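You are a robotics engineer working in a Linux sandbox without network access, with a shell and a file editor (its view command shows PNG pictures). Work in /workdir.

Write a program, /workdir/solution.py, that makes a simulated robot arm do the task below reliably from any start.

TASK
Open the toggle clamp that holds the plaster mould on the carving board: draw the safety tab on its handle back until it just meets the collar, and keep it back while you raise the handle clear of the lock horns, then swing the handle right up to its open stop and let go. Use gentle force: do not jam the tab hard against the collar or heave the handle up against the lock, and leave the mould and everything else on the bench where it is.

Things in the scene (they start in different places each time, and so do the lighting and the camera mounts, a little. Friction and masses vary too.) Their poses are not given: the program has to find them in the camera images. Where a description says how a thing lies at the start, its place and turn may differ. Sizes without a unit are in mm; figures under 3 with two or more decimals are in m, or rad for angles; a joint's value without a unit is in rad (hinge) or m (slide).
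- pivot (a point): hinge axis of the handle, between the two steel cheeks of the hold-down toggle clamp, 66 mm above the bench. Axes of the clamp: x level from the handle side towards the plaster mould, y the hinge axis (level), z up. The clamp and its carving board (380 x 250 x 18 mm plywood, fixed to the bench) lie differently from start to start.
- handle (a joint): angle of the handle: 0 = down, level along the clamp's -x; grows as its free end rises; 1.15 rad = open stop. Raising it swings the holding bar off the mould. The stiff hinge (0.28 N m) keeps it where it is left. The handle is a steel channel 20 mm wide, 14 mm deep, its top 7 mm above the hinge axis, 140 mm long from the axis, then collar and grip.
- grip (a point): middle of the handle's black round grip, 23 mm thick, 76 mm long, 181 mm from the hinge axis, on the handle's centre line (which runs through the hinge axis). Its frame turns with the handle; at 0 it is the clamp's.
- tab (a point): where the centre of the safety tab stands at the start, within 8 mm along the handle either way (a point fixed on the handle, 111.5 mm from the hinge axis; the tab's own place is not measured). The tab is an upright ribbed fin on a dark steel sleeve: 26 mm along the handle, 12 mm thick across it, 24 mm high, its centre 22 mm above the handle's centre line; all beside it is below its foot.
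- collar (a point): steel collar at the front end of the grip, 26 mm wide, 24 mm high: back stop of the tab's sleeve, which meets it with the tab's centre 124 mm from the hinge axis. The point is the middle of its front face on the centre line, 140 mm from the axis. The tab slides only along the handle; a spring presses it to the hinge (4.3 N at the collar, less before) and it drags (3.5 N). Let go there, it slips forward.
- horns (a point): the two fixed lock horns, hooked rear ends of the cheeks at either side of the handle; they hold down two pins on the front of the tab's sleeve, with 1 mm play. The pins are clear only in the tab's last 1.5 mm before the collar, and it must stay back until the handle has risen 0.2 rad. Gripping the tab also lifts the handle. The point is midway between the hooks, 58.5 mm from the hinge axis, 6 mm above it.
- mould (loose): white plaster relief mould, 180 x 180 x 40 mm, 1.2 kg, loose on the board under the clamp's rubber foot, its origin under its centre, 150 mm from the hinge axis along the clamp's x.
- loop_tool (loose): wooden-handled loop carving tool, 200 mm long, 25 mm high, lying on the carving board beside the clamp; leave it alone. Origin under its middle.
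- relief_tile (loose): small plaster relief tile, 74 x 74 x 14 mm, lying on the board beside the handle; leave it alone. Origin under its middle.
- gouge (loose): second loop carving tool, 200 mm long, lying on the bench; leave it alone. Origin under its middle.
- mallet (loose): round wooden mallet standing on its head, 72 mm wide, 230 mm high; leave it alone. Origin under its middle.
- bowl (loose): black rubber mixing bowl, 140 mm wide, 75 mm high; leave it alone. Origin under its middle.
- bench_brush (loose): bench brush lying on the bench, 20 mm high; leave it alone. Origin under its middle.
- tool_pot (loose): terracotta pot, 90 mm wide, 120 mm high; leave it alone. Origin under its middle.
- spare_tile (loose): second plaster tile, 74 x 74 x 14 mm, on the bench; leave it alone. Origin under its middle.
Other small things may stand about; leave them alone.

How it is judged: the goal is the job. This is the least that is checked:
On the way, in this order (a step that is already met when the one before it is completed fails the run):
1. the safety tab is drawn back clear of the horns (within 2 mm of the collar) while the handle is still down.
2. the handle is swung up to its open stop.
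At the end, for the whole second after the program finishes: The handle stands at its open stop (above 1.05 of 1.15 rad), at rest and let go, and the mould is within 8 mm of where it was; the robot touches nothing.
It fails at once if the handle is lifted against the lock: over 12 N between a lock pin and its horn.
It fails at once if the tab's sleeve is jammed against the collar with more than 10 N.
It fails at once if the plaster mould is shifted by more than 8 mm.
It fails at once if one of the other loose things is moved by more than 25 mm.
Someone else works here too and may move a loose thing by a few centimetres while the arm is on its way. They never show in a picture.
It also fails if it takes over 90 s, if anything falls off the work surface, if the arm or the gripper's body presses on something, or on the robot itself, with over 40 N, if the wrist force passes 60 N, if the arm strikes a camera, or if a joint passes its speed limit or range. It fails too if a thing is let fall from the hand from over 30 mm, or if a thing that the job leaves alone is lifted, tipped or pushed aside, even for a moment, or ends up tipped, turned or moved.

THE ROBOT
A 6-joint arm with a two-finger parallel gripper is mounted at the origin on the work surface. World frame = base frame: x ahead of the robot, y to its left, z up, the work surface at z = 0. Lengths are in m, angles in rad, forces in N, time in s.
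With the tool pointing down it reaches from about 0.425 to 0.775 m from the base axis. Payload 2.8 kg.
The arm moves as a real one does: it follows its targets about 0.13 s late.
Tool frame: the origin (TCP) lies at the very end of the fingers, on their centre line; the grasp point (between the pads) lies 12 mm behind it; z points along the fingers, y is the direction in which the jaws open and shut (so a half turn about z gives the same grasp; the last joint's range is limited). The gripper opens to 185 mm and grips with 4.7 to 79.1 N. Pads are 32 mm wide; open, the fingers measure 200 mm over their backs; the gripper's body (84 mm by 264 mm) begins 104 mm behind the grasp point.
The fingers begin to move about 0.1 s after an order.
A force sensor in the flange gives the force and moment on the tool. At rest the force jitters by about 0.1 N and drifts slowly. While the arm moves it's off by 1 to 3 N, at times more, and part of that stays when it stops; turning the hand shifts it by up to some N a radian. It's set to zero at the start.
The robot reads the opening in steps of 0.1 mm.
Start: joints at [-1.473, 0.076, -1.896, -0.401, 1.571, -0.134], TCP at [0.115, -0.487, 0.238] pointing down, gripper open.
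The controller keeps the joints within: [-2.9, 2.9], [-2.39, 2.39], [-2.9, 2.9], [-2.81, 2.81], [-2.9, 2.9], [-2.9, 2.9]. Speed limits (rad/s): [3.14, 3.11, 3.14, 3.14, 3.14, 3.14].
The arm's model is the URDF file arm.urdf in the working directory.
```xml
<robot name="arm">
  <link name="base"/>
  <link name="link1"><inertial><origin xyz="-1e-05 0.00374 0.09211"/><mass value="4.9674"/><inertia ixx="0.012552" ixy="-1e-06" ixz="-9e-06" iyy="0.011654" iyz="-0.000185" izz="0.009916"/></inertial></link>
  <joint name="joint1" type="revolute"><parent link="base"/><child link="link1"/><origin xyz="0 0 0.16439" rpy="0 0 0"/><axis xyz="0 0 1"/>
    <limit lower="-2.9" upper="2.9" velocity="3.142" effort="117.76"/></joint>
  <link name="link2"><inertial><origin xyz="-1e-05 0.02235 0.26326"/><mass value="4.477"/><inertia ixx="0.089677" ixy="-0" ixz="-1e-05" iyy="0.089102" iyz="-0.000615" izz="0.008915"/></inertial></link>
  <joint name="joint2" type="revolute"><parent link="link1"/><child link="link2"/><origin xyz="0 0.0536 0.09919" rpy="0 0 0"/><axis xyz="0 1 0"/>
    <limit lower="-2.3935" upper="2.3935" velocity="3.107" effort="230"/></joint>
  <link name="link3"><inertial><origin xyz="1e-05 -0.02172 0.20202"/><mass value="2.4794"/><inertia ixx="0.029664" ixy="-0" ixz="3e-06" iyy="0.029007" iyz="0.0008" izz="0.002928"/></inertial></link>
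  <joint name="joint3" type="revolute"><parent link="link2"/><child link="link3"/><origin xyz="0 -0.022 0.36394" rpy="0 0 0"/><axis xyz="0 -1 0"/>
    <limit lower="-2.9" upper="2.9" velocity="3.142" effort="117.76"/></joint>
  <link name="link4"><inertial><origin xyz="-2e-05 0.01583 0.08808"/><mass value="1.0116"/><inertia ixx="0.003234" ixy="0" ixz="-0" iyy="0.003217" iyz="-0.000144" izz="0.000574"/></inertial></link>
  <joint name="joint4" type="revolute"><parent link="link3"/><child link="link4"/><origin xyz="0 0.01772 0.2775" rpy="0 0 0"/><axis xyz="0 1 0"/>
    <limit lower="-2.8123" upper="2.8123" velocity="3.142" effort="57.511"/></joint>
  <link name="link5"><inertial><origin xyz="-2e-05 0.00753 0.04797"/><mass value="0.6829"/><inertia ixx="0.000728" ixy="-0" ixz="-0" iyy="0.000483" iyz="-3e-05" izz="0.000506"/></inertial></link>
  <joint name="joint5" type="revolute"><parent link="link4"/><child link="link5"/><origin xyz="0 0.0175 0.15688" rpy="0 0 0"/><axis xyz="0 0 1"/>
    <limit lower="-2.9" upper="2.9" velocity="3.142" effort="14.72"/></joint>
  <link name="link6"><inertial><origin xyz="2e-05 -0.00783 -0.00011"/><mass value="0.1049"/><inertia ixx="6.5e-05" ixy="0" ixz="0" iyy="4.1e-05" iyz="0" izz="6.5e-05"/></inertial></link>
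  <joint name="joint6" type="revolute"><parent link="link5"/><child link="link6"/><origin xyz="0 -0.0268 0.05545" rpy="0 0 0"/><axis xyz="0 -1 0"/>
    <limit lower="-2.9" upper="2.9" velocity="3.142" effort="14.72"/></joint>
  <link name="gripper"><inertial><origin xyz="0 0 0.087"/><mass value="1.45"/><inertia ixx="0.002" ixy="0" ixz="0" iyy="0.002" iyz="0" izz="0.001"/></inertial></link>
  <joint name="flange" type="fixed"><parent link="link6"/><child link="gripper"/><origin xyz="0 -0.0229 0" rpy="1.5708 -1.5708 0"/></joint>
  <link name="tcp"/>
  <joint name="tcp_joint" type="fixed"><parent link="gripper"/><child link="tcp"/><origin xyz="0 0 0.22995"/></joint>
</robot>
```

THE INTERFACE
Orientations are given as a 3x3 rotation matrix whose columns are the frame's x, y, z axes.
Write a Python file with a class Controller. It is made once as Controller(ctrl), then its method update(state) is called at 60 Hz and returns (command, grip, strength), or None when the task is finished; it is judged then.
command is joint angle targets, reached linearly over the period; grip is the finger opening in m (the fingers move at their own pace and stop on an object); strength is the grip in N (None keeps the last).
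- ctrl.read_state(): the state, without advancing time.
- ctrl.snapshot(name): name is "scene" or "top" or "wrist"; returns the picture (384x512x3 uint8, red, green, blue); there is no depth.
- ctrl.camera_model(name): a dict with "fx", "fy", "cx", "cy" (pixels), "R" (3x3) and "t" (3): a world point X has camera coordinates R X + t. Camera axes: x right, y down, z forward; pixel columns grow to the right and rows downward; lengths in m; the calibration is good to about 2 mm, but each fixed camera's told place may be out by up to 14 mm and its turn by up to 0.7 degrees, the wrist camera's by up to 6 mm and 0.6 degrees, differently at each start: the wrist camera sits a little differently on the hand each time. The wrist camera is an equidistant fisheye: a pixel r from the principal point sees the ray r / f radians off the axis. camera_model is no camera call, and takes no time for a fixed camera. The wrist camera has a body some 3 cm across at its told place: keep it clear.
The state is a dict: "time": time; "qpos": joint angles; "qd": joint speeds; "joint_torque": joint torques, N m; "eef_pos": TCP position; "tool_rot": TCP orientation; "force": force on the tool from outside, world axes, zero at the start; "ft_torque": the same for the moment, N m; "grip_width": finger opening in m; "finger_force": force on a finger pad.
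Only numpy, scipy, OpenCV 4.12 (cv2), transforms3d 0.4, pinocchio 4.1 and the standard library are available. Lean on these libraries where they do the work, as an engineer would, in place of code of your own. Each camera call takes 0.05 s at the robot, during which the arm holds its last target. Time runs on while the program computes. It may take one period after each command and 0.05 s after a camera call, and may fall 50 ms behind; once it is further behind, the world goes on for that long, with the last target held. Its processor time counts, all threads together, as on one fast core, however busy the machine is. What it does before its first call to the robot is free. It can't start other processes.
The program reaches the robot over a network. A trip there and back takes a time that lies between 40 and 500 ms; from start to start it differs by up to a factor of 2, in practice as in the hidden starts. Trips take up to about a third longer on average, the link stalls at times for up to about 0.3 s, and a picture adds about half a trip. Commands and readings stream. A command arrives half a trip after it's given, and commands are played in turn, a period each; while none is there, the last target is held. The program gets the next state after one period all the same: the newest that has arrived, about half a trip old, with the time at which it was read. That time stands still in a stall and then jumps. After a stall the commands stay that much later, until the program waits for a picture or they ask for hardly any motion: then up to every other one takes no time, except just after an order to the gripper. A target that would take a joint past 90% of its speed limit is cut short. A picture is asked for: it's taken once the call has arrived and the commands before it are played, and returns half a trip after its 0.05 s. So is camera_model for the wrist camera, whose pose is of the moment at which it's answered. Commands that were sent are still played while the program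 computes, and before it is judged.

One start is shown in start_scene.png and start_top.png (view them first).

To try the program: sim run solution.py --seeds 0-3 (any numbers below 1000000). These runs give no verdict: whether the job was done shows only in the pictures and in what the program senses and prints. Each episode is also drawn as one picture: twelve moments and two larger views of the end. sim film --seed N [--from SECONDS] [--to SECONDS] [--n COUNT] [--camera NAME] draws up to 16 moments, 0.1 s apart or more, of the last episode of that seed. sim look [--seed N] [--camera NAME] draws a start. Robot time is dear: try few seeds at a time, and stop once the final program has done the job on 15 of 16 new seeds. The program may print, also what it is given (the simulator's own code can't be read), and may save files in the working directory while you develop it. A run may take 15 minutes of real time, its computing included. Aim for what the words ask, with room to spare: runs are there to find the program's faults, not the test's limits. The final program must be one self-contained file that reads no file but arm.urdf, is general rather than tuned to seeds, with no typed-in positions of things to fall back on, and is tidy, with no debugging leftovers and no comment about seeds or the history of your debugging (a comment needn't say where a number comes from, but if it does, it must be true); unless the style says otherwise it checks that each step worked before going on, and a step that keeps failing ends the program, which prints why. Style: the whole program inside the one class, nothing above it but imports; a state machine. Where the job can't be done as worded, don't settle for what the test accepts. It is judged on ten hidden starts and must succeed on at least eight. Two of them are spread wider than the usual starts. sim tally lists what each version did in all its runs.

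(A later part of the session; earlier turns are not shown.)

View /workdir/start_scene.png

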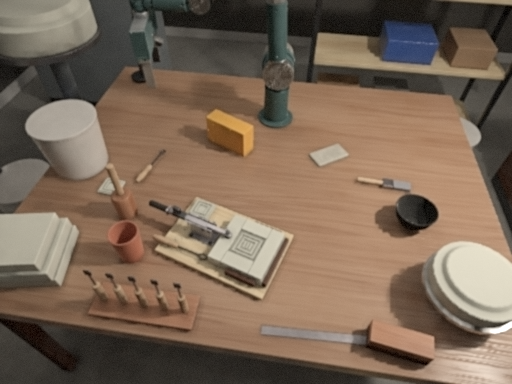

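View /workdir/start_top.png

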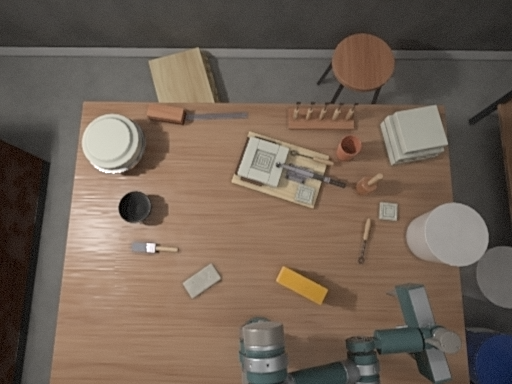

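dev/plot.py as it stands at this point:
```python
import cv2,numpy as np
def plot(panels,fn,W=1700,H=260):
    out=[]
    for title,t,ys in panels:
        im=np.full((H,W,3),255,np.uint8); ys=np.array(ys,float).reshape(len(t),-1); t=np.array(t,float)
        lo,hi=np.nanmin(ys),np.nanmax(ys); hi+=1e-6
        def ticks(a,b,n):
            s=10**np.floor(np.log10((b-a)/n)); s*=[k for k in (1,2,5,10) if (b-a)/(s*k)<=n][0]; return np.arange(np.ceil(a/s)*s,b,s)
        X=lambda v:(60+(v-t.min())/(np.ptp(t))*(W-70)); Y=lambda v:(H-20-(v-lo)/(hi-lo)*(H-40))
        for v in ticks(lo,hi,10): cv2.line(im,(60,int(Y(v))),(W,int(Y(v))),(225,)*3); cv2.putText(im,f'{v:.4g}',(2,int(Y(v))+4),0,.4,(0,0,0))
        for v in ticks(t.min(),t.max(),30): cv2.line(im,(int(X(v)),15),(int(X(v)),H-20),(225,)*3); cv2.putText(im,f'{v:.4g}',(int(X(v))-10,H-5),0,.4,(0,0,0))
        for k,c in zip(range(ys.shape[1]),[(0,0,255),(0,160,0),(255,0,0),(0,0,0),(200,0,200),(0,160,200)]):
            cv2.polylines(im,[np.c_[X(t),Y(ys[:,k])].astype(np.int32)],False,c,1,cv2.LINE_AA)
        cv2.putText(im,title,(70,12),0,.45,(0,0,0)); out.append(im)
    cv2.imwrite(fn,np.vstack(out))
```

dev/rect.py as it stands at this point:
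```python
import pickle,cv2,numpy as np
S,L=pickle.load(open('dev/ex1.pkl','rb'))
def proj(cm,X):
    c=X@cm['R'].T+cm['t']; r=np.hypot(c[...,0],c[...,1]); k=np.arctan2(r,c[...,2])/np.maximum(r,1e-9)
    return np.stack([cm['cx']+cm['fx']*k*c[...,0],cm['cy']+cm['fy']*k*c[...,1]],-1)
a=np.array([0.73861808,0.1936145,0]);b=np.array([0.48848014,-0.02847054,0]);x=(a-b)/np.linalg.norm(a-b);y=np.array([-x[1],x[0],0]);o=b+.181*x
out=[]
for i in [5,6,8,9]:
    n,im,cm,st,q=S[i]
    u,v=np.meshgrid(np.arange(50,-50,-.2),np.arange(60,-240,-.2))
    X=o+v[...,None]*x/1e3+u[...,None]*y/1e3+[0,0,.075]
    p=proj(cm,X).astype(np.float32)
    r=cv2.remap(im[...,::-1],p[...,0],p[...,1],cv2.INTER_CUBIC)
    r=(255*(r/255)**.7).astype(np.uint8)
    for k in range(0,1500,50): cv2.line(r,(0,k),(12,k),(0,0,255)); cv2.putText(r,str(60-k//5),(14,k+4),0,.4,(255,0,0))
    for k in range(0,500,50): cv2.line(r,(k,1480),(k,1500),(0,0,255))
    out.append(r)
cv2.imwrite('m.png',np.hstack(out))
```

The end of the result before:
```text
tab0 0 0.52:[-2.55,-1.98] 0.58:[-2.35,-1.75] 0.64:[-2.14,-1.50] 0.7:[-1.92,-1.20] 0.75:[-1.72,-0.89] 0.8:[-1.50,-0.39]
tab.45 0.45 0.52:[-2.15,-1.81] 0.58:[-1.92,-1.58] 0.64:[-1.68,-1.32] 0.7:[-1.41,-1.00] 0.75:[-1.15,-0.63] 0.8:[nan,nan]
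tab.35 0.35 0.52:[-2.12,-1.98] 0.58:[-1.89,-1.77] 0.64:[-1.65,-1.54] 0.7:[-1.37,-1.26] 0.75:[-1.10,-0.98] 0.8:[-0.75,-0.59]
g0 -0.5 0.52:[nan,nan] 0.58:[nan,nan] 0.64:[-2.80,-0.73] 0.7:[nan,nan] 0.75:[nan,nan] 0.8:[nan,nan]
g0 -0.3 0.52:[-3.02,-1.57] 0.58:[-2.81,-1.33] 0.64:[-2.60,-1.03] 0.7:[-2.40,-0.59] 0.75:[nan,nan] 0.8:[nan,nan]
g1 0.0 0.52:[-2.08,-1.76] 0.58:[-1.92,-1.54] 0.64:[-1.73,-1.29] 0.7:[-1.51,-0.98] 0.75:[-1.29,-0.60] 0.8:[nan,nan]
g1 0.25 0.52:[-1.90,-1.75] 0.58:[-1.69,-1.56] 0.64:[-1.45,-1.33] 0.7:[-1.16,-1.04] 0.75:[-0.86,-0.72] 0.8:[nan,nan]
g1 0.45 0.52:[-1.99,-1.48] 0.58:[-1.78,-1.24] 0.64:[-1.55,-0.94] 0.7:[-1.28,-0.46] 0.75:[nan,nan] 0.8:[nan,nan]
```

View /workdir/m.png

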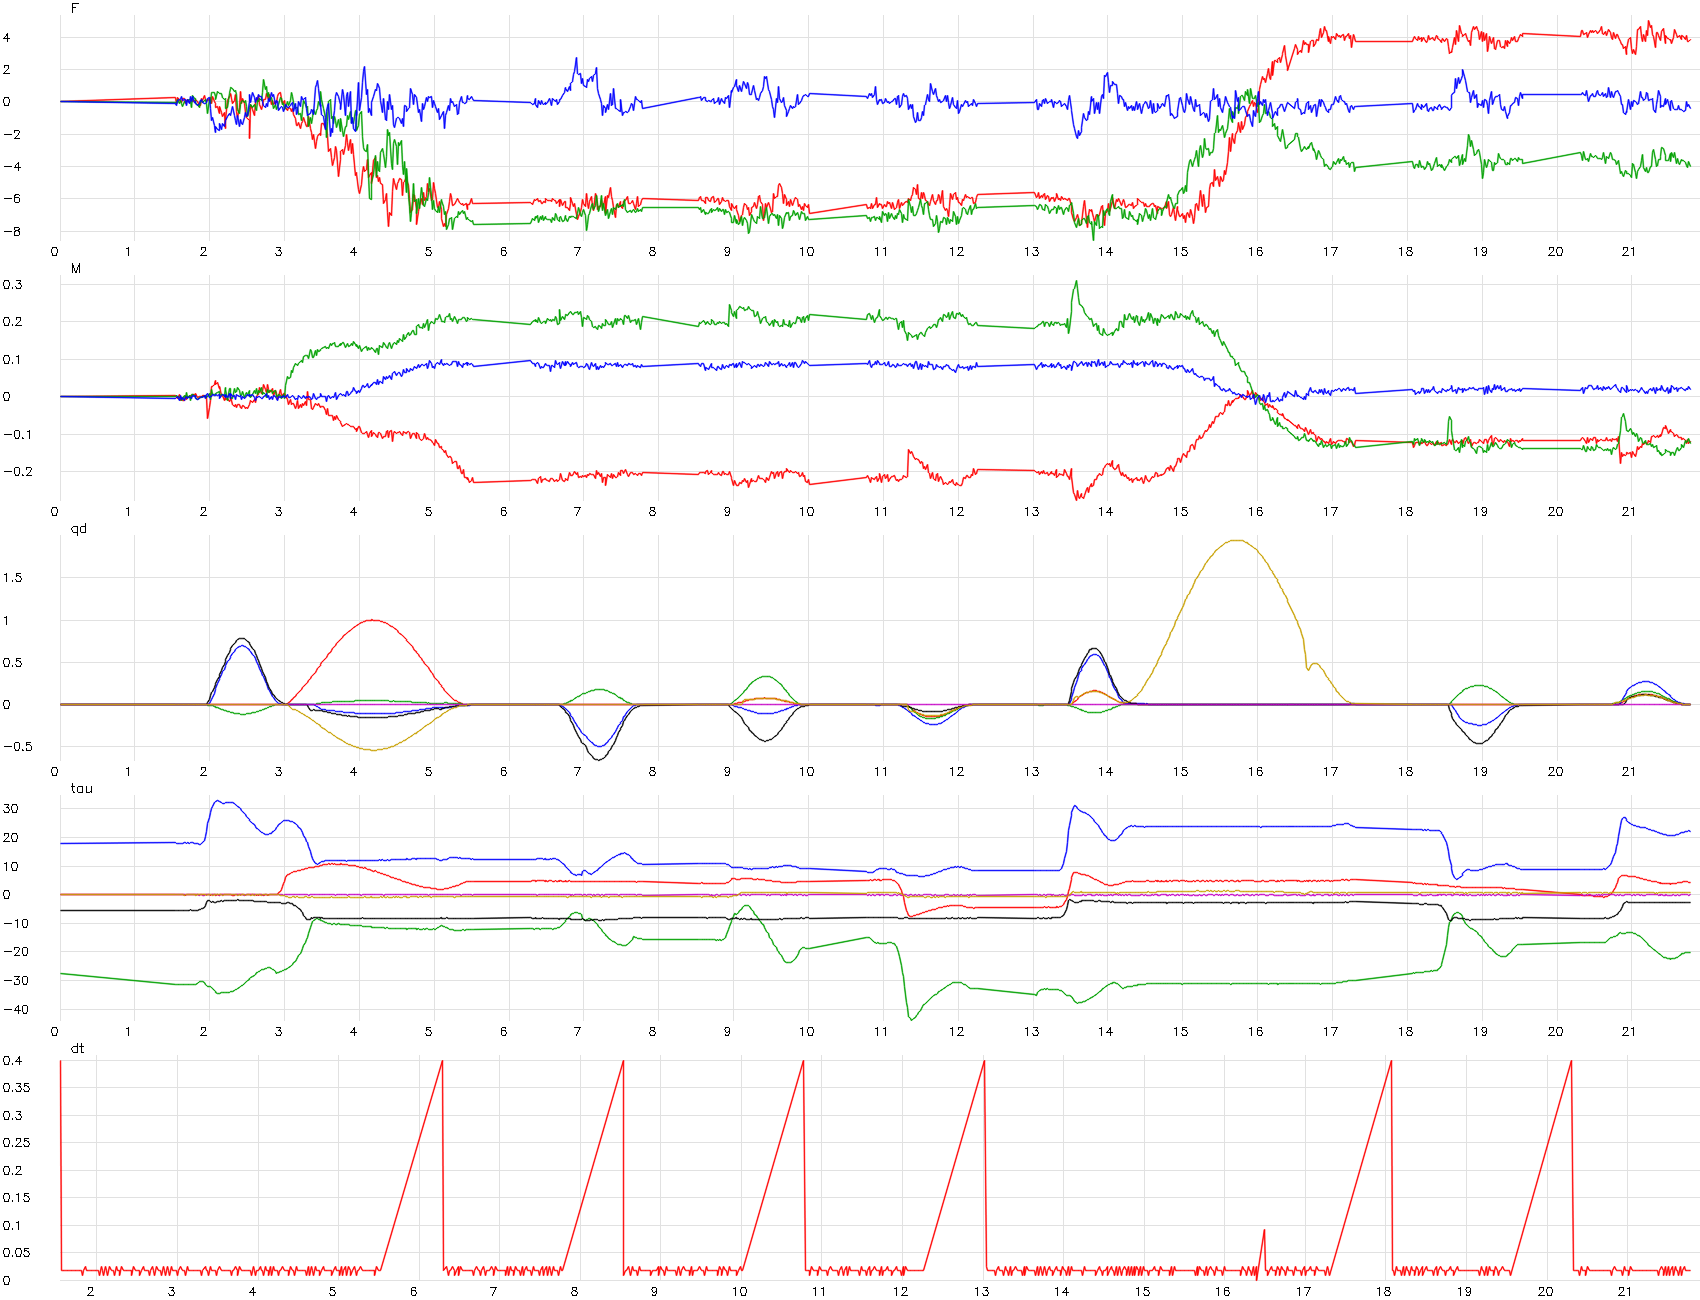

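```bash
cd /workdir; for s in $(seq 12 59); do sim look --seed $s --camera top; done >/dev/null
cat > solution.py <<'E'
import cv2
import numpy as np
import pinocchio as pin
from scipy.ndimage import gaussian_filter1d
from scipy.optimize import least_squares
from scipy.spatial.transform import Rotation


class Controller:
    """Opens the toggle clamp: finds it, draws the tab back, lifts the handle and swings it open.

    A state machine. Each state is a generator that yields once per control period and returns
    the name of the next state.

    The clamp frame has its origin on the hinge axis, x towards the mould and z up; the handle
    frame is the clamp frame turned by the handle's angle. Units are m, rad, N and s.
    """

    RATE = 60

    # The clamp, along the handle from the hinge axis.
    PIVOT_HEIGHT = 0.066
    TAB_START, TAB_SPREAD, TAB_AT_COLLAR = 0.1115, 0.008, 0.124
    SLEEVE_AHEAD_OF_TAB = 0.034
    COLLAR_REAR = 0.146
    TAB_THICKNESS, GRIP_THICKNESS = 0.012, 0.023
    OPEN_STOP = 1.15

    # The clamp from above, back to front: x range and half width, then brightness and
    # woodiness relative to the bench.
    PATCHES = (
        (-0.118, 0.262, 0.125, 1.25, 0.9),  # board
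        (0.060, 0.240, 0.090, 1.55, 0.2),  # mould
        (-0.060, 0.028, 0.036, 0.85, 0.0),  # base plate
        (-0.140, 0.085, 0.010, 1.05, 0.0),  # handle and holding bar
        (-0.128, -0.078, 0.012, 0.45, 0.0),  # sleeve
        (-0.219, -0.146, 0.012, 0.45, 0.0),  # grip
        (-0.146, -0.140, 0.013, 1.20, 0.0),  # collar
    )
    # Places where steel or rubber has wood on either side: x, half width, z.
    FLANKS = (
        *((x, 0.0118, 0.0) for x in (-0.205, -0.190, -0.175, -0.160)),
        *((x, 0.0118, 0.009) for x in (-0.115, -0.103, -0.091)),
        *((x, 0.036, -0.044) for x in (-0.035, -0.020, -0.005)),
    )

    def __init__(self, ctrl):
        self.ctrl = ctrl

    # ------------------------------------------------------------------ vision

    @staticmethod
    def turn(axis, angle):
        return Rotation.from_euler(axis, angle).as_matrix()

    def clamp_frame(self, x, y, yaw):
        return pin.SE3(self.turn("z", yaw), np.array([x, y, self.PIVOT_HEIGHT]))

    @staticmethod
    def make_view(picture, camera, fisheye):
        """A picture as brightness and red-minus-blue, which is high on wood and low on steel."""
        rgb = picture.astype(np.float32)
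        pose = pin.SE3(np.array(camera["R"]), np.array(camera["t"])).inverse()
        return {"image": np.dstack([rgb.mean(axis=2), rgb[..., 0] - rgb[..., 2]]), "pose": pose,
                "focal": np.array([camera["fx"], camera["fy"]]),
                "centre": np.array([camera["cx"], camera["cy"]]), "fisheye": fisheye}

    @staticmethod
    def sample(view, frame, xs, ys, z):
        """The view resampled on a level grid of the frame, with rows along x."""
        to_camera = view["pose"].actInv(frame)
        grid = np.stack(np.broadcast_arrays(xs[:, None], ys[None, :], z), axis=-1)
        rays = grid @ to_camera.rotation.T + to_camera.translation
        if view["fisheye"]:
            off_axis = np.maximum(np.linalg.norm(rays[..., :2], axis=-1), 1e-9)
            scale = np.arctan2(off_axis, rays[..., 2]) / off_axis
        else:
            scale = 1 / rays[..., 2]
        pixels = rays[..., :2] * scale[..., None] * view["focal"] + view["centre"]
        return cv2.remap(view["image"], pixels.astype(np.float32), None, cv2.INTER_CUBIC,
                         borderMode=cv2.BORDER_REPLICATE)

    def match(self, view, around, reach, turns, step, front):
        """Best match of the clamp's outline, up to x = front, near a frame: (frame, score)."""
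        xs, ys = np.arange(-0.235, front, step), np.arange(-0.5, 0.5, step)
        ys = ys[np.abs(ys) < (0.13 if front > 0.1 else 0.03)]
        template = np.ones((len(xs), len(ys), 2), np.float32)
        for back, fore, half, *look in self.PATCHES:
            template[np.ix_((xs > back) & (xs < fore), np.abs(ys) < half)] = look
        template = cv2.GaussianBlur(template, (0, 0), 1.0)
        margin = round(reach / step)
        wide_xs, wide_ys = (a[0] + step * np.arange(-margin, len(a) + margin) for a in (xs, ys))
        best, bench = (around, -1.0), None
        for angle in turns:
            frame = around * pin.SE3(self.turn("z", angle), np.zeros(3))
            patch = self.sample(view, frame, wide_xs, wide_ys, 0.0)
            patch[..., 1] /= patch[..., 0] + 10
            if bench is None:
                bench = np.maximum(np.median(patch, axis=(0, 1)), 0.05)
            patch = np.clip(patch / bench, 0, np.float32([1.7, 1.1]))
            _, score, _, (column, row) = cv2.minMaxLoc(
                cv2.matchTemplate(patch, template, cv2.TM_CCOEFF_NORMED))
            if score > best[1]:
                shift = step * np.array([row - margin, column - margin, 0.0])
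                best = frame * pin.SE3(np.eye(3), shift), score
        return best

    def find_edges(self, view, frame):
        """Edges of the clamp near a frame, each as (kind, the world point where it appears)."""
        step, edges = 0.0002, []

        def steepest(profile, offsets, least):
            slope = gaussian_filter1d(profile, 0.0007 / step, order=1) / step * 0.001
            i = int(np.argmax(slope))
            return offsets[i] if 2 < i < len(slope) - 3 and slope[i] > least else None

        offsets = np.arange(-0.005, 0.005, step)
        for x, half, z in self.FLANKS:
            xs = x + np.arange(-0.006, 0.0061, 0.001)
            left, right = (steepest(self.sample(view, frame, xs, side * (half + offsets), z)
                                    [..., 1].mean(axis=0), offsets, 3.0) for side in (1, -1))
            if left is not None and right is not None and abs(left + right) < 0.003:
                edges.append(("middle", frame.act(np.array([x, (left - right) / 2, z]))))

        ys = np.arange(-0.008, 0.0081, 0.001)
        for kind, distance, spread, z in (
                ("collar", self.COLLAR_REAR, 0.007, 0.012),
                ("sleeve", self.TAB_START - self.SLEEVE_AHEAD_OF_TAB, self.TAB_SPREAD + 0.006, 0.010)):
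            xs = np.arange(-spread, spread, step) - distance
            x = steepest(np.median(self.sample(view, frame, xs, ys, z)[..., 0], axis=1), xs, 4.0)
            if x is not None:
                edges.append((kind, frame.act(np.array([x, 0.0, z]))))
        return edges

    def fit_clamp(self, sightings, guess):
        """Fits the clamp's place, the tab's place and the error of the wrist camera's mount to
        sightings (camera pose, kind, apparent point): (frame, tab distance, misfit of each)."""
        mount_spread = np.array([0.004] * 3 + [0.006] * 3)

        def misfits(p):
            frame, mount = self.clamp_frame(*p[:3]), pin.exp6(p[4:])
            expected = {"collar": self.COLLAR_REAR, "sleeve": p[3] - self.SLEEVE_AHEAD_OF_TAB}
            errors = []
            for pose, kind, point in sightings:
                camera = pose * mount
                ray = camera.rotation @ pose.actInv(point)
                hit = camera.translation + ray * (point[2] - camera.translation[2]) / ray[2]
                x, y, _ = frame.actInv(hit)
                errors.append(y if kind == "middle" else x + expected[kind])
            return np.array(errors)

        yaw = np.arctan2(guess.rotation[1, 0], guess.rotation[0, 0])
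        p = np.r_[guess.translation[:2], yaw, self.TAB_START, np.zeros(6)]
        for loss in ("soft_l1", "cauchy"):
            p = least_squares(lambda p: np.r_[misfits(p) / 0.0003, p[4:] / mount_spread], p,
                              loss=loss, x_scale=0.001).x
        self.mount = p[4:]
        return self.clamp_frame(*p[:3]), p[3], misfits(p)
E
cat > dev/tv.py <<'E'
import sys;sys.path.insert(0,'.')
from solution import *;import pickle,time
np.set_printoptions(precision=2,suppress=True,linewidth=180)
S,L=pickle.load(open('dev/ex1.pkl','rb'));c=Controller(None)
t=time.process_time()
def top(im):
    v=c.make_view(im,S[0][2],False)
    f,s=c.match(v,c.clamp_frame(.6,0,0),.35,np.radians(np.arange(0,360,6)),.007,.28)
    return (v,)+c.match(v,f,.03,np.radians(np.arange(-6,6.1,1.5)),.003,.28)+(s,)
v,f,s,_=top(S[0][1]);print(f.translation,s,time.process_time()-t)
si=[]
for n,im,cm,st,q in S[3:]:
    v=c.make_view(im,cm,True); g,s=c.match(v,f,.04,np.radians(np.arange(-6,6.1,1.)),.0015,.0)
    e=c.find_edges(v,g); print(g.translation*1e3,s,len(e),[k for k,p in e if k!='middle']); si+=[(v['pose'],k,p) for k,p in e]
t=time.process_time();F,tab,r=c.fit_clamp(si,f);print(F,tab,r*1e3,c.mount*1e3,time.process_time()-t)
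ims=[]
for i in range(8,68):
    v,f,s,s0=top(cv2.imread(f'pics/look_{i}.png')[...,::-1])
    print(i-8,f.translation[:2],round(np.hypot(*f.translation[:2]),2),round(np.degrees(np.arctan2(f.rotation[1,0],f.rotation[0,0]))),round(s,2),round(s0,2),end=' | ')
    p=c.sample(v,f,np.arange(.3,-.3,-.002),np.arange(.16,-.16,-.002),0)[...,0].clip(0,255).astype(np.uint8);p[:,80:81][::6]=255;p[150,::4]=255;ims.append(p)
cv2.imwrite('m.png',np.vstack([np.hstack(ims[i*12:i*12+12]) for i in range(5)]))
E
python3 dev/tv.py
```

View /workdir/m.png

```text
[0.62 0.09 0.07] 0.7720489501953125 0.26531711199999997
[614.96  89.5   66.  ] 0.8091854453086853 12 ['collar', 'sleeve']
[613.73  86.37  66.  ] 0.8232925534248352 12 ['collar', 'sleeve']
[619.31  91.39  66.  ] 0.7761526703834534 12 ['collar', 'sleeve']
[614.85  87.38  66.  ] 0.8325300216674805 12 ['collar', 'sleeve']
[619.31  91.39  66.  ] 0.8027237057685852 12 ['collar', 'sleeve']
[616.88  87.4   66.  ] 0.7912294864654541 11 ['collar', 'sleeve']
[619.31  91.39  66.  ] 0.8347548842430115 12 ['collar', 'sleeve']
  R =
 0.745691 -0.666292         0
 0.666292  0.745691         0
        0         0         1
  p =  0.619214 0.0911135     0.066
 0.11564508165700448 [ -0.07   0.04  -0.05   0.05  -0.04   0.16   0.17  -0.38   0.23  -0.06   0.03   0.42  -0.07   0.14  -0.05  -0.04   0.06  -0.03   0.07  -0.28  -0.17   0.14  -0.26  -0.07   0.06
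   0.17   0.18   0.09  -0.11  -0.     0.1    0.05  -0.04  -0.03  -0.05   0.14  -0.1    0.01   0.01  -0.08  -0.07  -0.07   0.04  -0.31  -0.2    0.21  -0.02  -0.01  -0.15   0.05
  -0.14  -0.13   0.01   0.12   0.22  -0.87  -0.26   0.54   0.46   0.05   0.15   0.09  -0.06  -0.02   0.04   0.14   0.23   0.11   0.15 -11.94  -0.54  -0.12  -0.01  -0.    -0.09
  -0.15  -0.05   0.06  -0.44  -0.13   0.08   0.06  -0.12] [-2.81 -3.03 -1.04  0.84  7.99  5.35] 0.11008987300000017
0 [0.62 0.09] 0.63 42 0.77 0.74 | 1 [0.49 0.13] 0.51 76 0.76 0.73 | 2 [ 0.56 -0.09] 0.57 34 0.76 0.75 | 3 [ 0.64 -0.09] 0.65 57 0.79 0.77 | 4 [0.63 0.05] 0.64 30 0.75 0.73 | 5 [ 0.62 -0.02] 0.62 45 0.8 0.76 | 6 [ 0.69 -0.1 ] 0.7 48 0.75 0.74 | 7 [0.64 0.07] 0.64 36 0.78 0.76 | 8 [0.56 0.03] 0.56 66 0.78 0.76 | 9 [ 0.64 -0.09] 0.64 68 0.76 0.75 | 10 [ 0.66 -0.07] 0.67 36 0.75 0.75 | 11 [ 0.53 -0.11] 0.54 33 0.75 0.73 | 12 [0.61 0.08] 0.62 39 0.79 0.75 | 13 [ 0.6  -0.01] 0.6 44 0.81 0.79 | 14 [0.68 0.03] 0.68 69 0.79 0.75 | 15 [ 0.63 -0.01] 0.63 31 0.79 0.76 | 16 [ 0.55 -0.13] 0.56 48 0.78 0.78 | 17 [ 0.54 -0.11] 0.55 47 0.78 0.77 | 18 [ 0.65 -0.03] 0.65 34 0.8 0.78 | 19 [0.57 0.07] 0.57 34 0.75 0.73 | 20 [ 0.69 -0.05] 0.69 55 0.78 0.77 | 21 [ 0.68 -0.03] 0.68 36 0.76 0.74 | 22 [ 0.57 -0.13] 0.58 61 0.75 0.72 | 23 [ 0.61 -0.03] 0.61 34 0.77 0.76 | 24 [ 0.52 -0.07] 0.52 52 0.77 0.77 | 25 [ 0.52 -0.15] 0.54 50 0.79 0.79 | 26 [ 0.63 -0.11] 0.64 63 0.79 0.78 | 27 [ 0.53 -0.15] 0.55 45 0.76 0.74 | 28 [0.61 0.15] 0.63 31 0.75 0.71 | 29 [ 0.54 -0.03] 0.54 45 0.77 0.73 | 30 [ 0.64 -0.04] 0.64 60 0.79 0.77 | 31 [0.46 0.03] 0.46 81 0.79 0.75 | 32 [ 0.68 -0.03] 0.68 48 0.78 0.77 | 33 [0.64 0.04] 0.64 42 0.78 0.75 | 34 [0.54 0.15] 0.56 60 0.76 0.74 | 35 [0.65 0.07] 0.66 47 0.8 0.78 | 36 [0.55 0.05] 0.55 50 0.8 0.78 | 37 [0.64 0.  ] 0.64 70 0.76 0.75 | 38 [ 0.65 -0.16] 0.67 58 0.77 0.76 | 39 [0.64 0.01] 0.64 47 0.77 0.75 | 40 [ 0.62 -0.07] 0.63 34 0.77 0.76 | 41 [ 0.73 -0.05] 0.74 69 0.76 0.74 | 42 [0.58 0.05] 0.58 61 0.81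 0.79 | 43 [ 0.65 -0.06] 0.65 55 0.81 0.8 | 44 [ 0.6 -0.1] 0.6 78 0.77 0.77 | 45 [ 0.67 -0.06] 0.67 69 0.75 0.73 | 46 [ 0.65 -0.08] 0.66 60 0.78 0.77 | 47 [ 0.64 -0.03] 0.64 38 0.75 0.73 | 48 [0.56 0.02] 0.56 61 0.76 0.74 | 49 [ 0.67 -0.02] 0.67 61 0.76 0.75 | 50 [0.69 0.04] 0.69 76 0.78 0.77 | 51 [ 0.52 -0.13] 0.54 40 0.75 0.74 | 52 [ 0.6  -0.05] 0.6 61 0.77 0.76 | 53 [0.62 0.11] 0.63 75 0.79 0.74 | 54 [ 0.46 -0.11] 0.47 58 0.76 0.75 | 55 [ 0.58 -0.02] 0.58 40 0.8 0.79 | 56 [ 0.65 -0.04] 0.66 66 0.77 0.76 | 57 [0.56 0.01] 0.56 48 0.78 0.77 | 58 [0.63 0.11] 0.64 31 0.76 0.72 | 59 [0.65 0.12] 0.66 48 0.77 0.75 |
```

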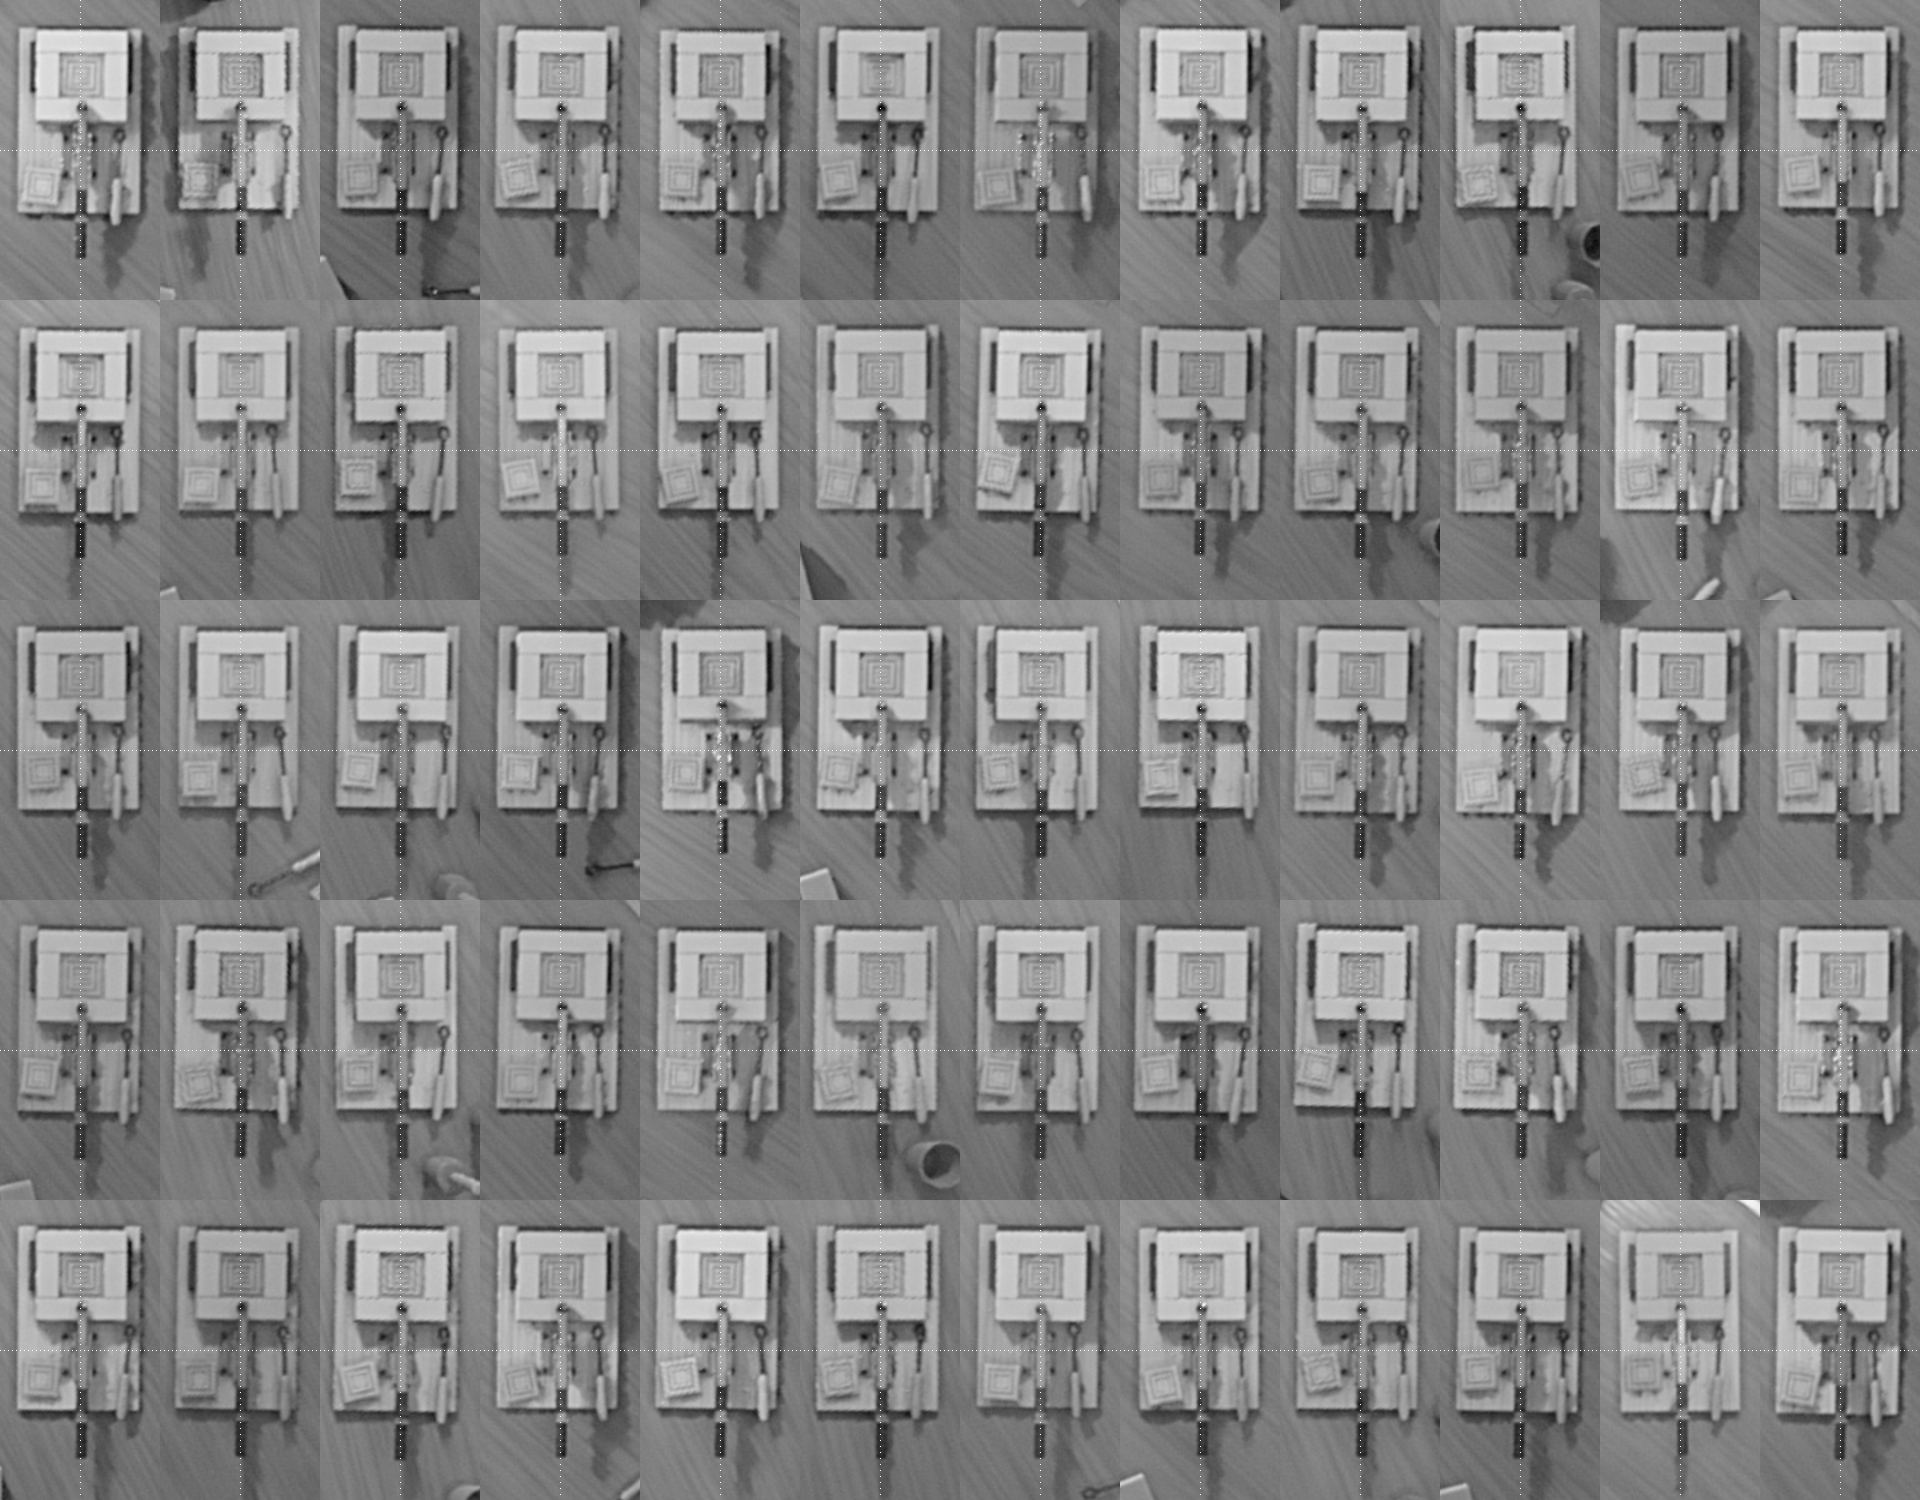

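```bash
cd /workdir; python3 - <<'E'
s=open('solution.py').read()
a=s.index('    def __init__'); b=s.index('    # ------------------------------------------------------------------ vision')
c=s.index('    def find_edges')
head=s[:a]; vis=s[b:c]
mid='''    # Where the hand holds the handle: the fingertips' place in the handle frame.
    TAB_HOLD_HEIGHT = 0.016
    GRIP_HOLD = 0.188
    HANDOVER = 0.40  # handle angle at which the hand changes from the tab to the grip
    GRIP_TILT = 0.15

    # Wrist pictures: fingertips along the clamp's x and above the bench, hand turned round or not.
    SURVEY = ((-0.060, 0.220, True), (-0.025, 0.145, True), (-0.085, 0.145, True),
              (-0.190, 0.145, False), (-0.130, 0.145, False))
    WIDE_OPEN = 0.184

    def __init__(self, ctrl):
        self.ctrl = ctrl
        self.model = pin.buildModelFromUrdf("arm.urdf")
        self.data = self.model.createData()
        self.tcp = self.model.getFrameId("tcp")
        self.states = {state.__name__: state for state in (
            self.locate, self.survey, self.take_tab, self.draw_tab, self.clear_horns,
            self.take_grip, self.swing_open, self.let_go)}
        self.running = self.locate()
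        self.state = self.target = None
        self.opening, self.strength = self.WIDE_OPEN, 10.0
        self.clamp = self.tab = None
        self.zero = np.zeros(3)
        self.forces = deque(maxlen=6)

    def update(self, state):
        self.state = state
        self.forces.append(np.array(state["force"]))
        if self.target is None:
            self.target = np.array(state["qpos"])
        while self.running is not None:
            try:
                next(self.running)
                return self.target, self.opening, self.strength
            except StopIteration as finished:
                print(round(state["time"], 2), "->", finished.value)
                self.running = self.states[finished.value]() if finished.value else None
        return None

    # ------------------------------------------------------------------ states

    def locate(self):
        view = self.make_view(self.ctrl.snapshot("top"), self.ctrl.camera_model("top"), False)
        rough, _ = self.match(view, self.clamp_frame(0.6, 0.0, 0.0), 0.35,
                              np.radians(np.arange(0, 360, 6)), 0.007, 0.28)
        self.clamp, score = self.match(view, rough, 0.03, np.radians(np.arange(-6, 6.1, 1.5)), 0.003, 0.28)
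        print("top", score)
        here = self.forward(self.target)
        yield from self.move_to(self.shifted(here, [0, 0, -0.12]), 1.0)
        return "survey"

    def survey(self):
        views = []
        for i, (x, height, turned) in enumerate(self.SURVEY):
            pose = self.hand(0.0, -x, height - self.PIVOT_HEIGHT)
            q = self.inverse(pose, self.posture(pose))
            if turned:
                q[5] = np.clip(q[5] + np.pi, -2.8, 2.8)
            if i == 0:
                above = self.inverse(self.shifted(pose, [0, 0, -0.12]), self.posture(pose))
                yield from self.move_joints(np.r_[above[:5], q[5]])
            yield from self.move_joints(q)
            yield from self.settle()
            view = self.make_view(self.ctrl.snapshot("wrist"), self.ctrl.camera_model("wrist"), True)
            view["frame"], score = self.match(view, self.clamp, 0.045, np.radians(np.arange(-5, 5.1)), 0.0015, 0.0)
            print("wrist", score)
            if i == 0:
                self.clamp = view["frame"]
            views.append(view)
        self.views = views
        self.clamp, self.tab, misfit = self.measure(views)
        print(self.clamp.translation, self.tab, np.round(misfit * 1e3, 1), np.round(self.mount * 1e3, 1))
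        return "take_tab"

    def take_tab(self):
        self.opening = 0.040
        yield from self.move_to(self.hand(0.0, self.tab, 0.060), 0.9)
        yield from self.move_to(self.hand(0.0, self.tab, self.TAB_HOLD_HEIGHT), 1.3)
        yield from self.settle()
        yield from self.tare()
        self.opening, self.strength = 0.0, 6.0
        yield from self.wait(1.3)
        print("light", self.state["grip_width"], self.load(0), self.state["finger_force"])
        self.strength = 25.0
        yield from self.wait(0.8)
        print("firm", self.state["grip_width"], self.load(0), self.state["finger_force"])
        return "draw_tab"

    def draw_tab(self):
        at = lambda r: self.hand(0.0, r, self.TAB_HOLD_HEIGHT)
        r = self.TAB_AT_COLLAR - 0.002
        yield from self.glide(at, self.tab, r, (r - self.tab) / 0.005 + 0.5)
        yield from self.wait(0.6)
        print("pull", self.load(0))
        while r < self.TAB_AT_COLLAR + 0.003 and self.load(0)[0] < 11.0:
            r += 0.0005 / self.RATE
            self.target = self.inverse(at(r), self.target)
            yield
        print("met", r, self.load(0))
        self.reach = r - 0.0006
        yield from self.glide(at, r, self.reach, 0.3)
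        yield from self.wait(1.0)
        print("eased", self.load(0))
        return "clear_horns"

    def clear_horns(self):
        at = lambda a: self.hand(a, self.reach, self.TAB_HOLD_HEIGHT)
        a = 0.0
        while a < 0.04:
            if self.load(a)[2] < -6.5:
                print("locked", a)
                return None
            a += 0.01 / self.RATE
            self.target = self.inverse(at(a), self.target)
            yield
        yield from self.glide(at, a, self.HANDOVER, 4.0)
        yield from self.settle()
        print("raised", self.load(self.HANDOVER))
        self.opening = 0.050
        yield from self.wait(1.0)
        yield from self.move_to(self.hand(self.HANDOVER, self.reach, 0.050), 0.8)
        return "take_grip"

    def take_grip(self):
        pose = self.grip_pose(self.HANDOVER)
        yield from self.move_to(self.shifted(pose, [0, 0, -0.045]), 1.3)
        yield from self.move_to(pose, 1.0)
        yield from self.settle()
        yield from self.tare()
        self.opening, self.strength = 0.0, 6.0
        yield from self.wait(1.3)
        print("grip", self.state["grip_width"], self.load(self.HANDOVER))
        return "swing_open"

    def swing_open(self):
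        a = self.OPEN_STOP - 0.04
        yield from self.glide(self.grip_pose, self.HANDOVER, a, 4.0)
        while a < self.OPEN_STOP + 0.06 and self.load(a)[2] > -6.0:
            a += 0.025 / self.RATE
            self.target = self.inverse(self.grip_pose(a), self.target)
            yield
        print("stop", a, self.load(a))
        yield from self.wait(0.5)
        return "let_go"

    def let_go(self):
        self.opening = 0.070
        yield from self.wait(1.0)
        yield from self.move_to(self.shifted(self.forward(self.target), [0, 0, -0.07]), 1.0)
        yield from self.settle()
        self.last = self.make_view(self.ctrl.snapshot("wrist"), self.ctrl.camera_model("wrist"), True)
        return None

    # ------------------------------------------------------------------ motion

    def hand(self, angle, along, up):
        """Tool pose square to the handle at this angle, with its jaws across the handle."""
        handle = self.clamp * pin.SE3(self.turn("y", angle), np.zeros(3))
        return handle * pin.SE3(np.diag([1.0, -1.0, -1.0]), np.array([-along, 0.0, up]))

    def grip_pose(self, angle):
        """Tool pose with the grasp point on the round grip; the hand keeps its tilt."""
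        grasp = pin.SE3(self.hand(self.GRIP_TILT, 0.0, 0.0).rotation,
                        self.hand(angle, self.GRIP_HOLD, 0.0).translation)
        return self.shifted(grasp, [0, 0, 0.012])

    @staticmethod
    def shifted(pose, offset):
        return pose * pin.SE3(np.eye(3), np.array(offset, float))

    def forward(self, q):
        pin.framesForwardKinematics(self.model, self.data, q)
        return self.data.oMf[self.tcp].copy()

    @staticmethod
    def posture(pose):
        """Elbow-up joint angles from which to solve for a pose that points down."""
        bearing = np.arctan2(pose.translation[1], pose.translation[0])
        return np.array([bearing, 0.3, -1.8, -0.55, np.pi / 2,
                         bearing - np.arctan2(pose.rotation[1, 0], pose.rotation[0, 0])])

    def inverse(self, pose, q):
        for _ in range(60):
            error = pin.log6(self.forward(q).actInv(pose)).vector
            if np.linalg.norm(error) < 1e-6:
                return q
            jacobian = pin.computeFrameJacobian(self.model, self.data, q, self.tcp, pin.LOCAL)
            step = np.linalg.lstsq(jacobian, error, rcond=1e-4)[0]
            q = q + step * min(1.0, 0.3 / np.abs(step).max())
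        raise RuntimeError("out of reach")

    def ramp(self, duration):
        """Minimum-jerk progress from 0 to 1, one value per period."""
        u = np.linspace(0.0, 1.0, round(duration * self.RATE) + 1)[1:]
        return u ** 3 * (10 - 15 * u + 6 * u ** 2)

    def move_joints(self, goal):
        start = self.target
        for u in self.ramp(0.7 + np.abs(goal - start).max() / 1.4):
            self.target = start + u * (goal - start)
            yield

    def glide(self, pose_at, start, end, duration):
        for u in self.ramp(duration):
            self.target = self.inverse(pose_at(start + u * (end - start)), self.target)
            yield

    def move_to(self, pose, duration):
        start = self.forward(self.target)
        yield from self.glide(lambda u: pin.SE3.Interpolate(start, pose, u), 0.0, 1.0, duration)

    def wait(self, duration):
        for _ in range(round(duration * self.RATE)):
            yield

    def settle(self):
        """Waits until the readings show the arm standing at its target."""
        for _ in range(2 * self.RATE):
            if (np.abs(self.state["qpos"] - self.target).max() < 0.002
                    and np.abs(self.state["qd"]).max() < 0.004):
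                break
            yield
        yield from self.wait(0.1)

    def tare(self):
        yield from self.wait(0.2)
        self.zero = np.mean(self.forces, axis=0)

    def load(self, angle):
        """Force on the tool in the handle frame."""
        return (self.clamp.rotation @ self.turn("y", angle)).T @ (np.mean(self.forces, axis=0) - self.zero)

'''
tail='''    def find_edges(self, view, frame, tab, slack):
        """Edges of the clamp near a frame, each as (kind, the world point where it appears)."""
        step, edges = 0.0002, []

        def steepest(profile, offsets, least):
            slope = gaussian_filter1d(profile, 0.0007 / step, order=1) * 0.001 / step
            i = int(np.argmax(slope))
            return offsets[i] if 2 < i < len(slope) - 3 and slope[i] > least else None

        offsets = np.arange(-0.005, 0.005, step)
        for x, half, z in self.FLANKS:
            xs = x + np.arange(-0.006, 0.0061, 0.001)
            left, right = (steepest(self.sample(view, frame, xs, side * (half + offsets), z)
                                    [..., 1].mean(axis=0), offsets, 3.0) for side in (1, -1))
            if left is not None and right is not None and abs(left + right) < 0.003:
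                edges.append(("middle", frame.act(np.array([x, (left - right) / 2, z]))))

        ys = np.arange(-0.008, 0.0081, 0.001)
        for kind, distance, z in (("collar", self.COLLAR_REAR, 0.012),
                                  ("sleeve", tab - self.SLEEVE_AHEAD_OF_TAB, 0.010)):
            xs = np.arange(-slack, slack, step) - distance
            x = steepest(np.median(self.sample(view, frame, xs, ys, z)[..., 0], axis=1), xs, 4.0)
            if x is not None:
                edges.append((kind, frame.act(np.array([x, 0.0, z]))))
        return edges

    def measure(self, views):
        sightings = [(view["pose"], *edge) for view in views
                     for edge in self.find_edges(view, view["frame"], self.TAB_START, 0.014)]
        return self.fit_clamp(sightings, views[0]["frame"])

'''+s[s.index('    def fit_clamp'):]
open('solution.py','w').write('from collections import deque\n\n'+head+mid+vis+tail)
E
cat > dev/wrap.py <<'E'

import pickle as _pk, time as _tm, os as _os
_Base = Controller
class Controller(_Base):
    def __init__(s, ctrl):
        s._shots=[]; s._log=[]
        class P:
            def snapshot(_,n):
                im=ctrl.snapshot(n); s._shots.append([n,im,None]); return im
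            def camera_model(_,n):
                m=ctrl.camera_model(n)
                if s._shots: s._shots[-1][2]=m
                return m
            def read_state(_): return ctrl.read_state()
        super().__init__(P())
    def update(s, st):
        try: r=super().update(st)
        except Exception:
            import traceback; print(traceback.format_exc()); r=None
        s._log.append((dict(st), np.array(s.target), s.running.__name__ if s.running else '', s.zero.copy()))
        if r is None or st['time']>88:
            c=s.clamp.homogeneous; name='dev/log_%.0f_%.0f.pkl'%(c[0,3]*1e3,c[1,3]*1e3)
            _pk.dump((s._shots,s._log,c,s.tab),open(name,'wb')); print(name); return None
        return r
E
cat > dev/go.sh <<'E'
cat solution.py dev/wrap.py > dev/trial.py; sim run dev/trial.py --seeds $1
E
cat > dev/pl.py <<'E'
import sys;sys.path[:0]=['.','dev']
from plot import *;from solution import *;import pickle
S,L,C,tab=pickle.load(open(sys.argv[1],'rb'));c=Controller(None);F=pin.SE3(C)
names=sys.argv[2].split(',');L=[l for l in L if l[2] in names]
t=[l[0]['time'] for l in L]
def pol(M):
    p=F.actInv(M.translation); return p
A=np.array([pol(c.forward(l[0]['qpos'])) for l in L]);B=np.array([pol(c.forward(l[1])) for l in L])
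tab_mode='draw_tab' in names or 'clear_horns' in names
def cv(P):
    if not tab_mode: P=P+.012*np.array([np.sin(c.GRIP_TILT),0,np.cos(c.GRIP_TILT)])
    h=.016 if tab_mode else 0
    r=np.sqrt(P[:,0]**2+P[:,2]**2-h*h); return r,np.arctan2(P[:,2],-P[:,0])-np.arctan2(h,r)
(ra,aa),(rb,ab)=cv(A),cv(B)
f=np.array([(F.rotation@c.turn('y',a)).T@(l[0]['force']-l[3]) for l,a in zip(L,aa)])
plot([('F handle',t,f),('r',t,np.clip(np.c_[ra,rb]*1e3,*((121,127) if tab_mode else (185,191)))),('angle',t,np.clip(np.c_[aa,ab],-1,float(sys.argv[3]) if len(sys.argv)>3 else 9)),('y',t,np.clip(np.c_[A[:,1],B[:,1]]*1e3,-3,3)),('w,ff',t,[(min(l[0]['grip_width']*1e3,30),l[0]['finger_force']) for l in L])],'m.png',H=290)
E
sh dev/go.sh 0
```

```text
seed 0: ran (39.15 s, 0.48 s of it while the program computed)
  peaks (forces smoothed over 0.04 s; joint_speed as a share of its limit): {'wrist_N': 25.03, 'joint_speed': 0.64}
  printed:
    top 0.7720489501953125
    1.52 -> survey
    wrist 0.8273802995681763
    wrist 0.8355607390403748
    wrist 0.8095560073852539
    wrist 0.8430821895599365
    wrist 0.8255951404571533
    [0.61924287 0.09141454 0.066     ] 0.11589160894069833 [-0.   0.1 -0.  -0.3 -0.1  0.   0.1 -0.7 -0.2  0.3 -0.1  0.1  0.   0.1
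      0.   0.  -0.  -0.1 -0.1 -0.3  0.   0.1  0.1  0.1  0.1 -0.1 -0.   0.
      0.   0.   0.2 -0.3  0.2  0.2 -0.  -0.1  0.2 -0.  -0.  -0.   0.2 -0.
     -0.1 -0.2 -0.1  0.   0.2 -0.  -0.1  0.   0.   0.   0.   0.   0.1 -0.
     -0.   0.2 -0.1 -0. ] [-2.8 -2.6 -0.5  2.3  8.3  2.8]
    16.94 -> take_tab
    light 0.011948 [-0.67735519  1.33237885  0.91814518] 5.999323055148125
    firm 0.011948 [-0.26197642  0.96759492  0.42406711] 24.998478591442108
    22.9 -> draw_tab
    pull [ 7.05762221 -8.09698551  1.63659352]
    met 0.12700833333333278 [ 8.17946845 -7.98528239  2.22830853]
    eased [ 9.90289669 -9.47945832 -0.0250543 ]
    36.53 -> clear_horns
    locked 0.01033333333333334
    37.56 -> None
    dev/log_619_91.pkl
seed 0 drawn, picture: /workdir/pics/film_2_0.png
1 run
```

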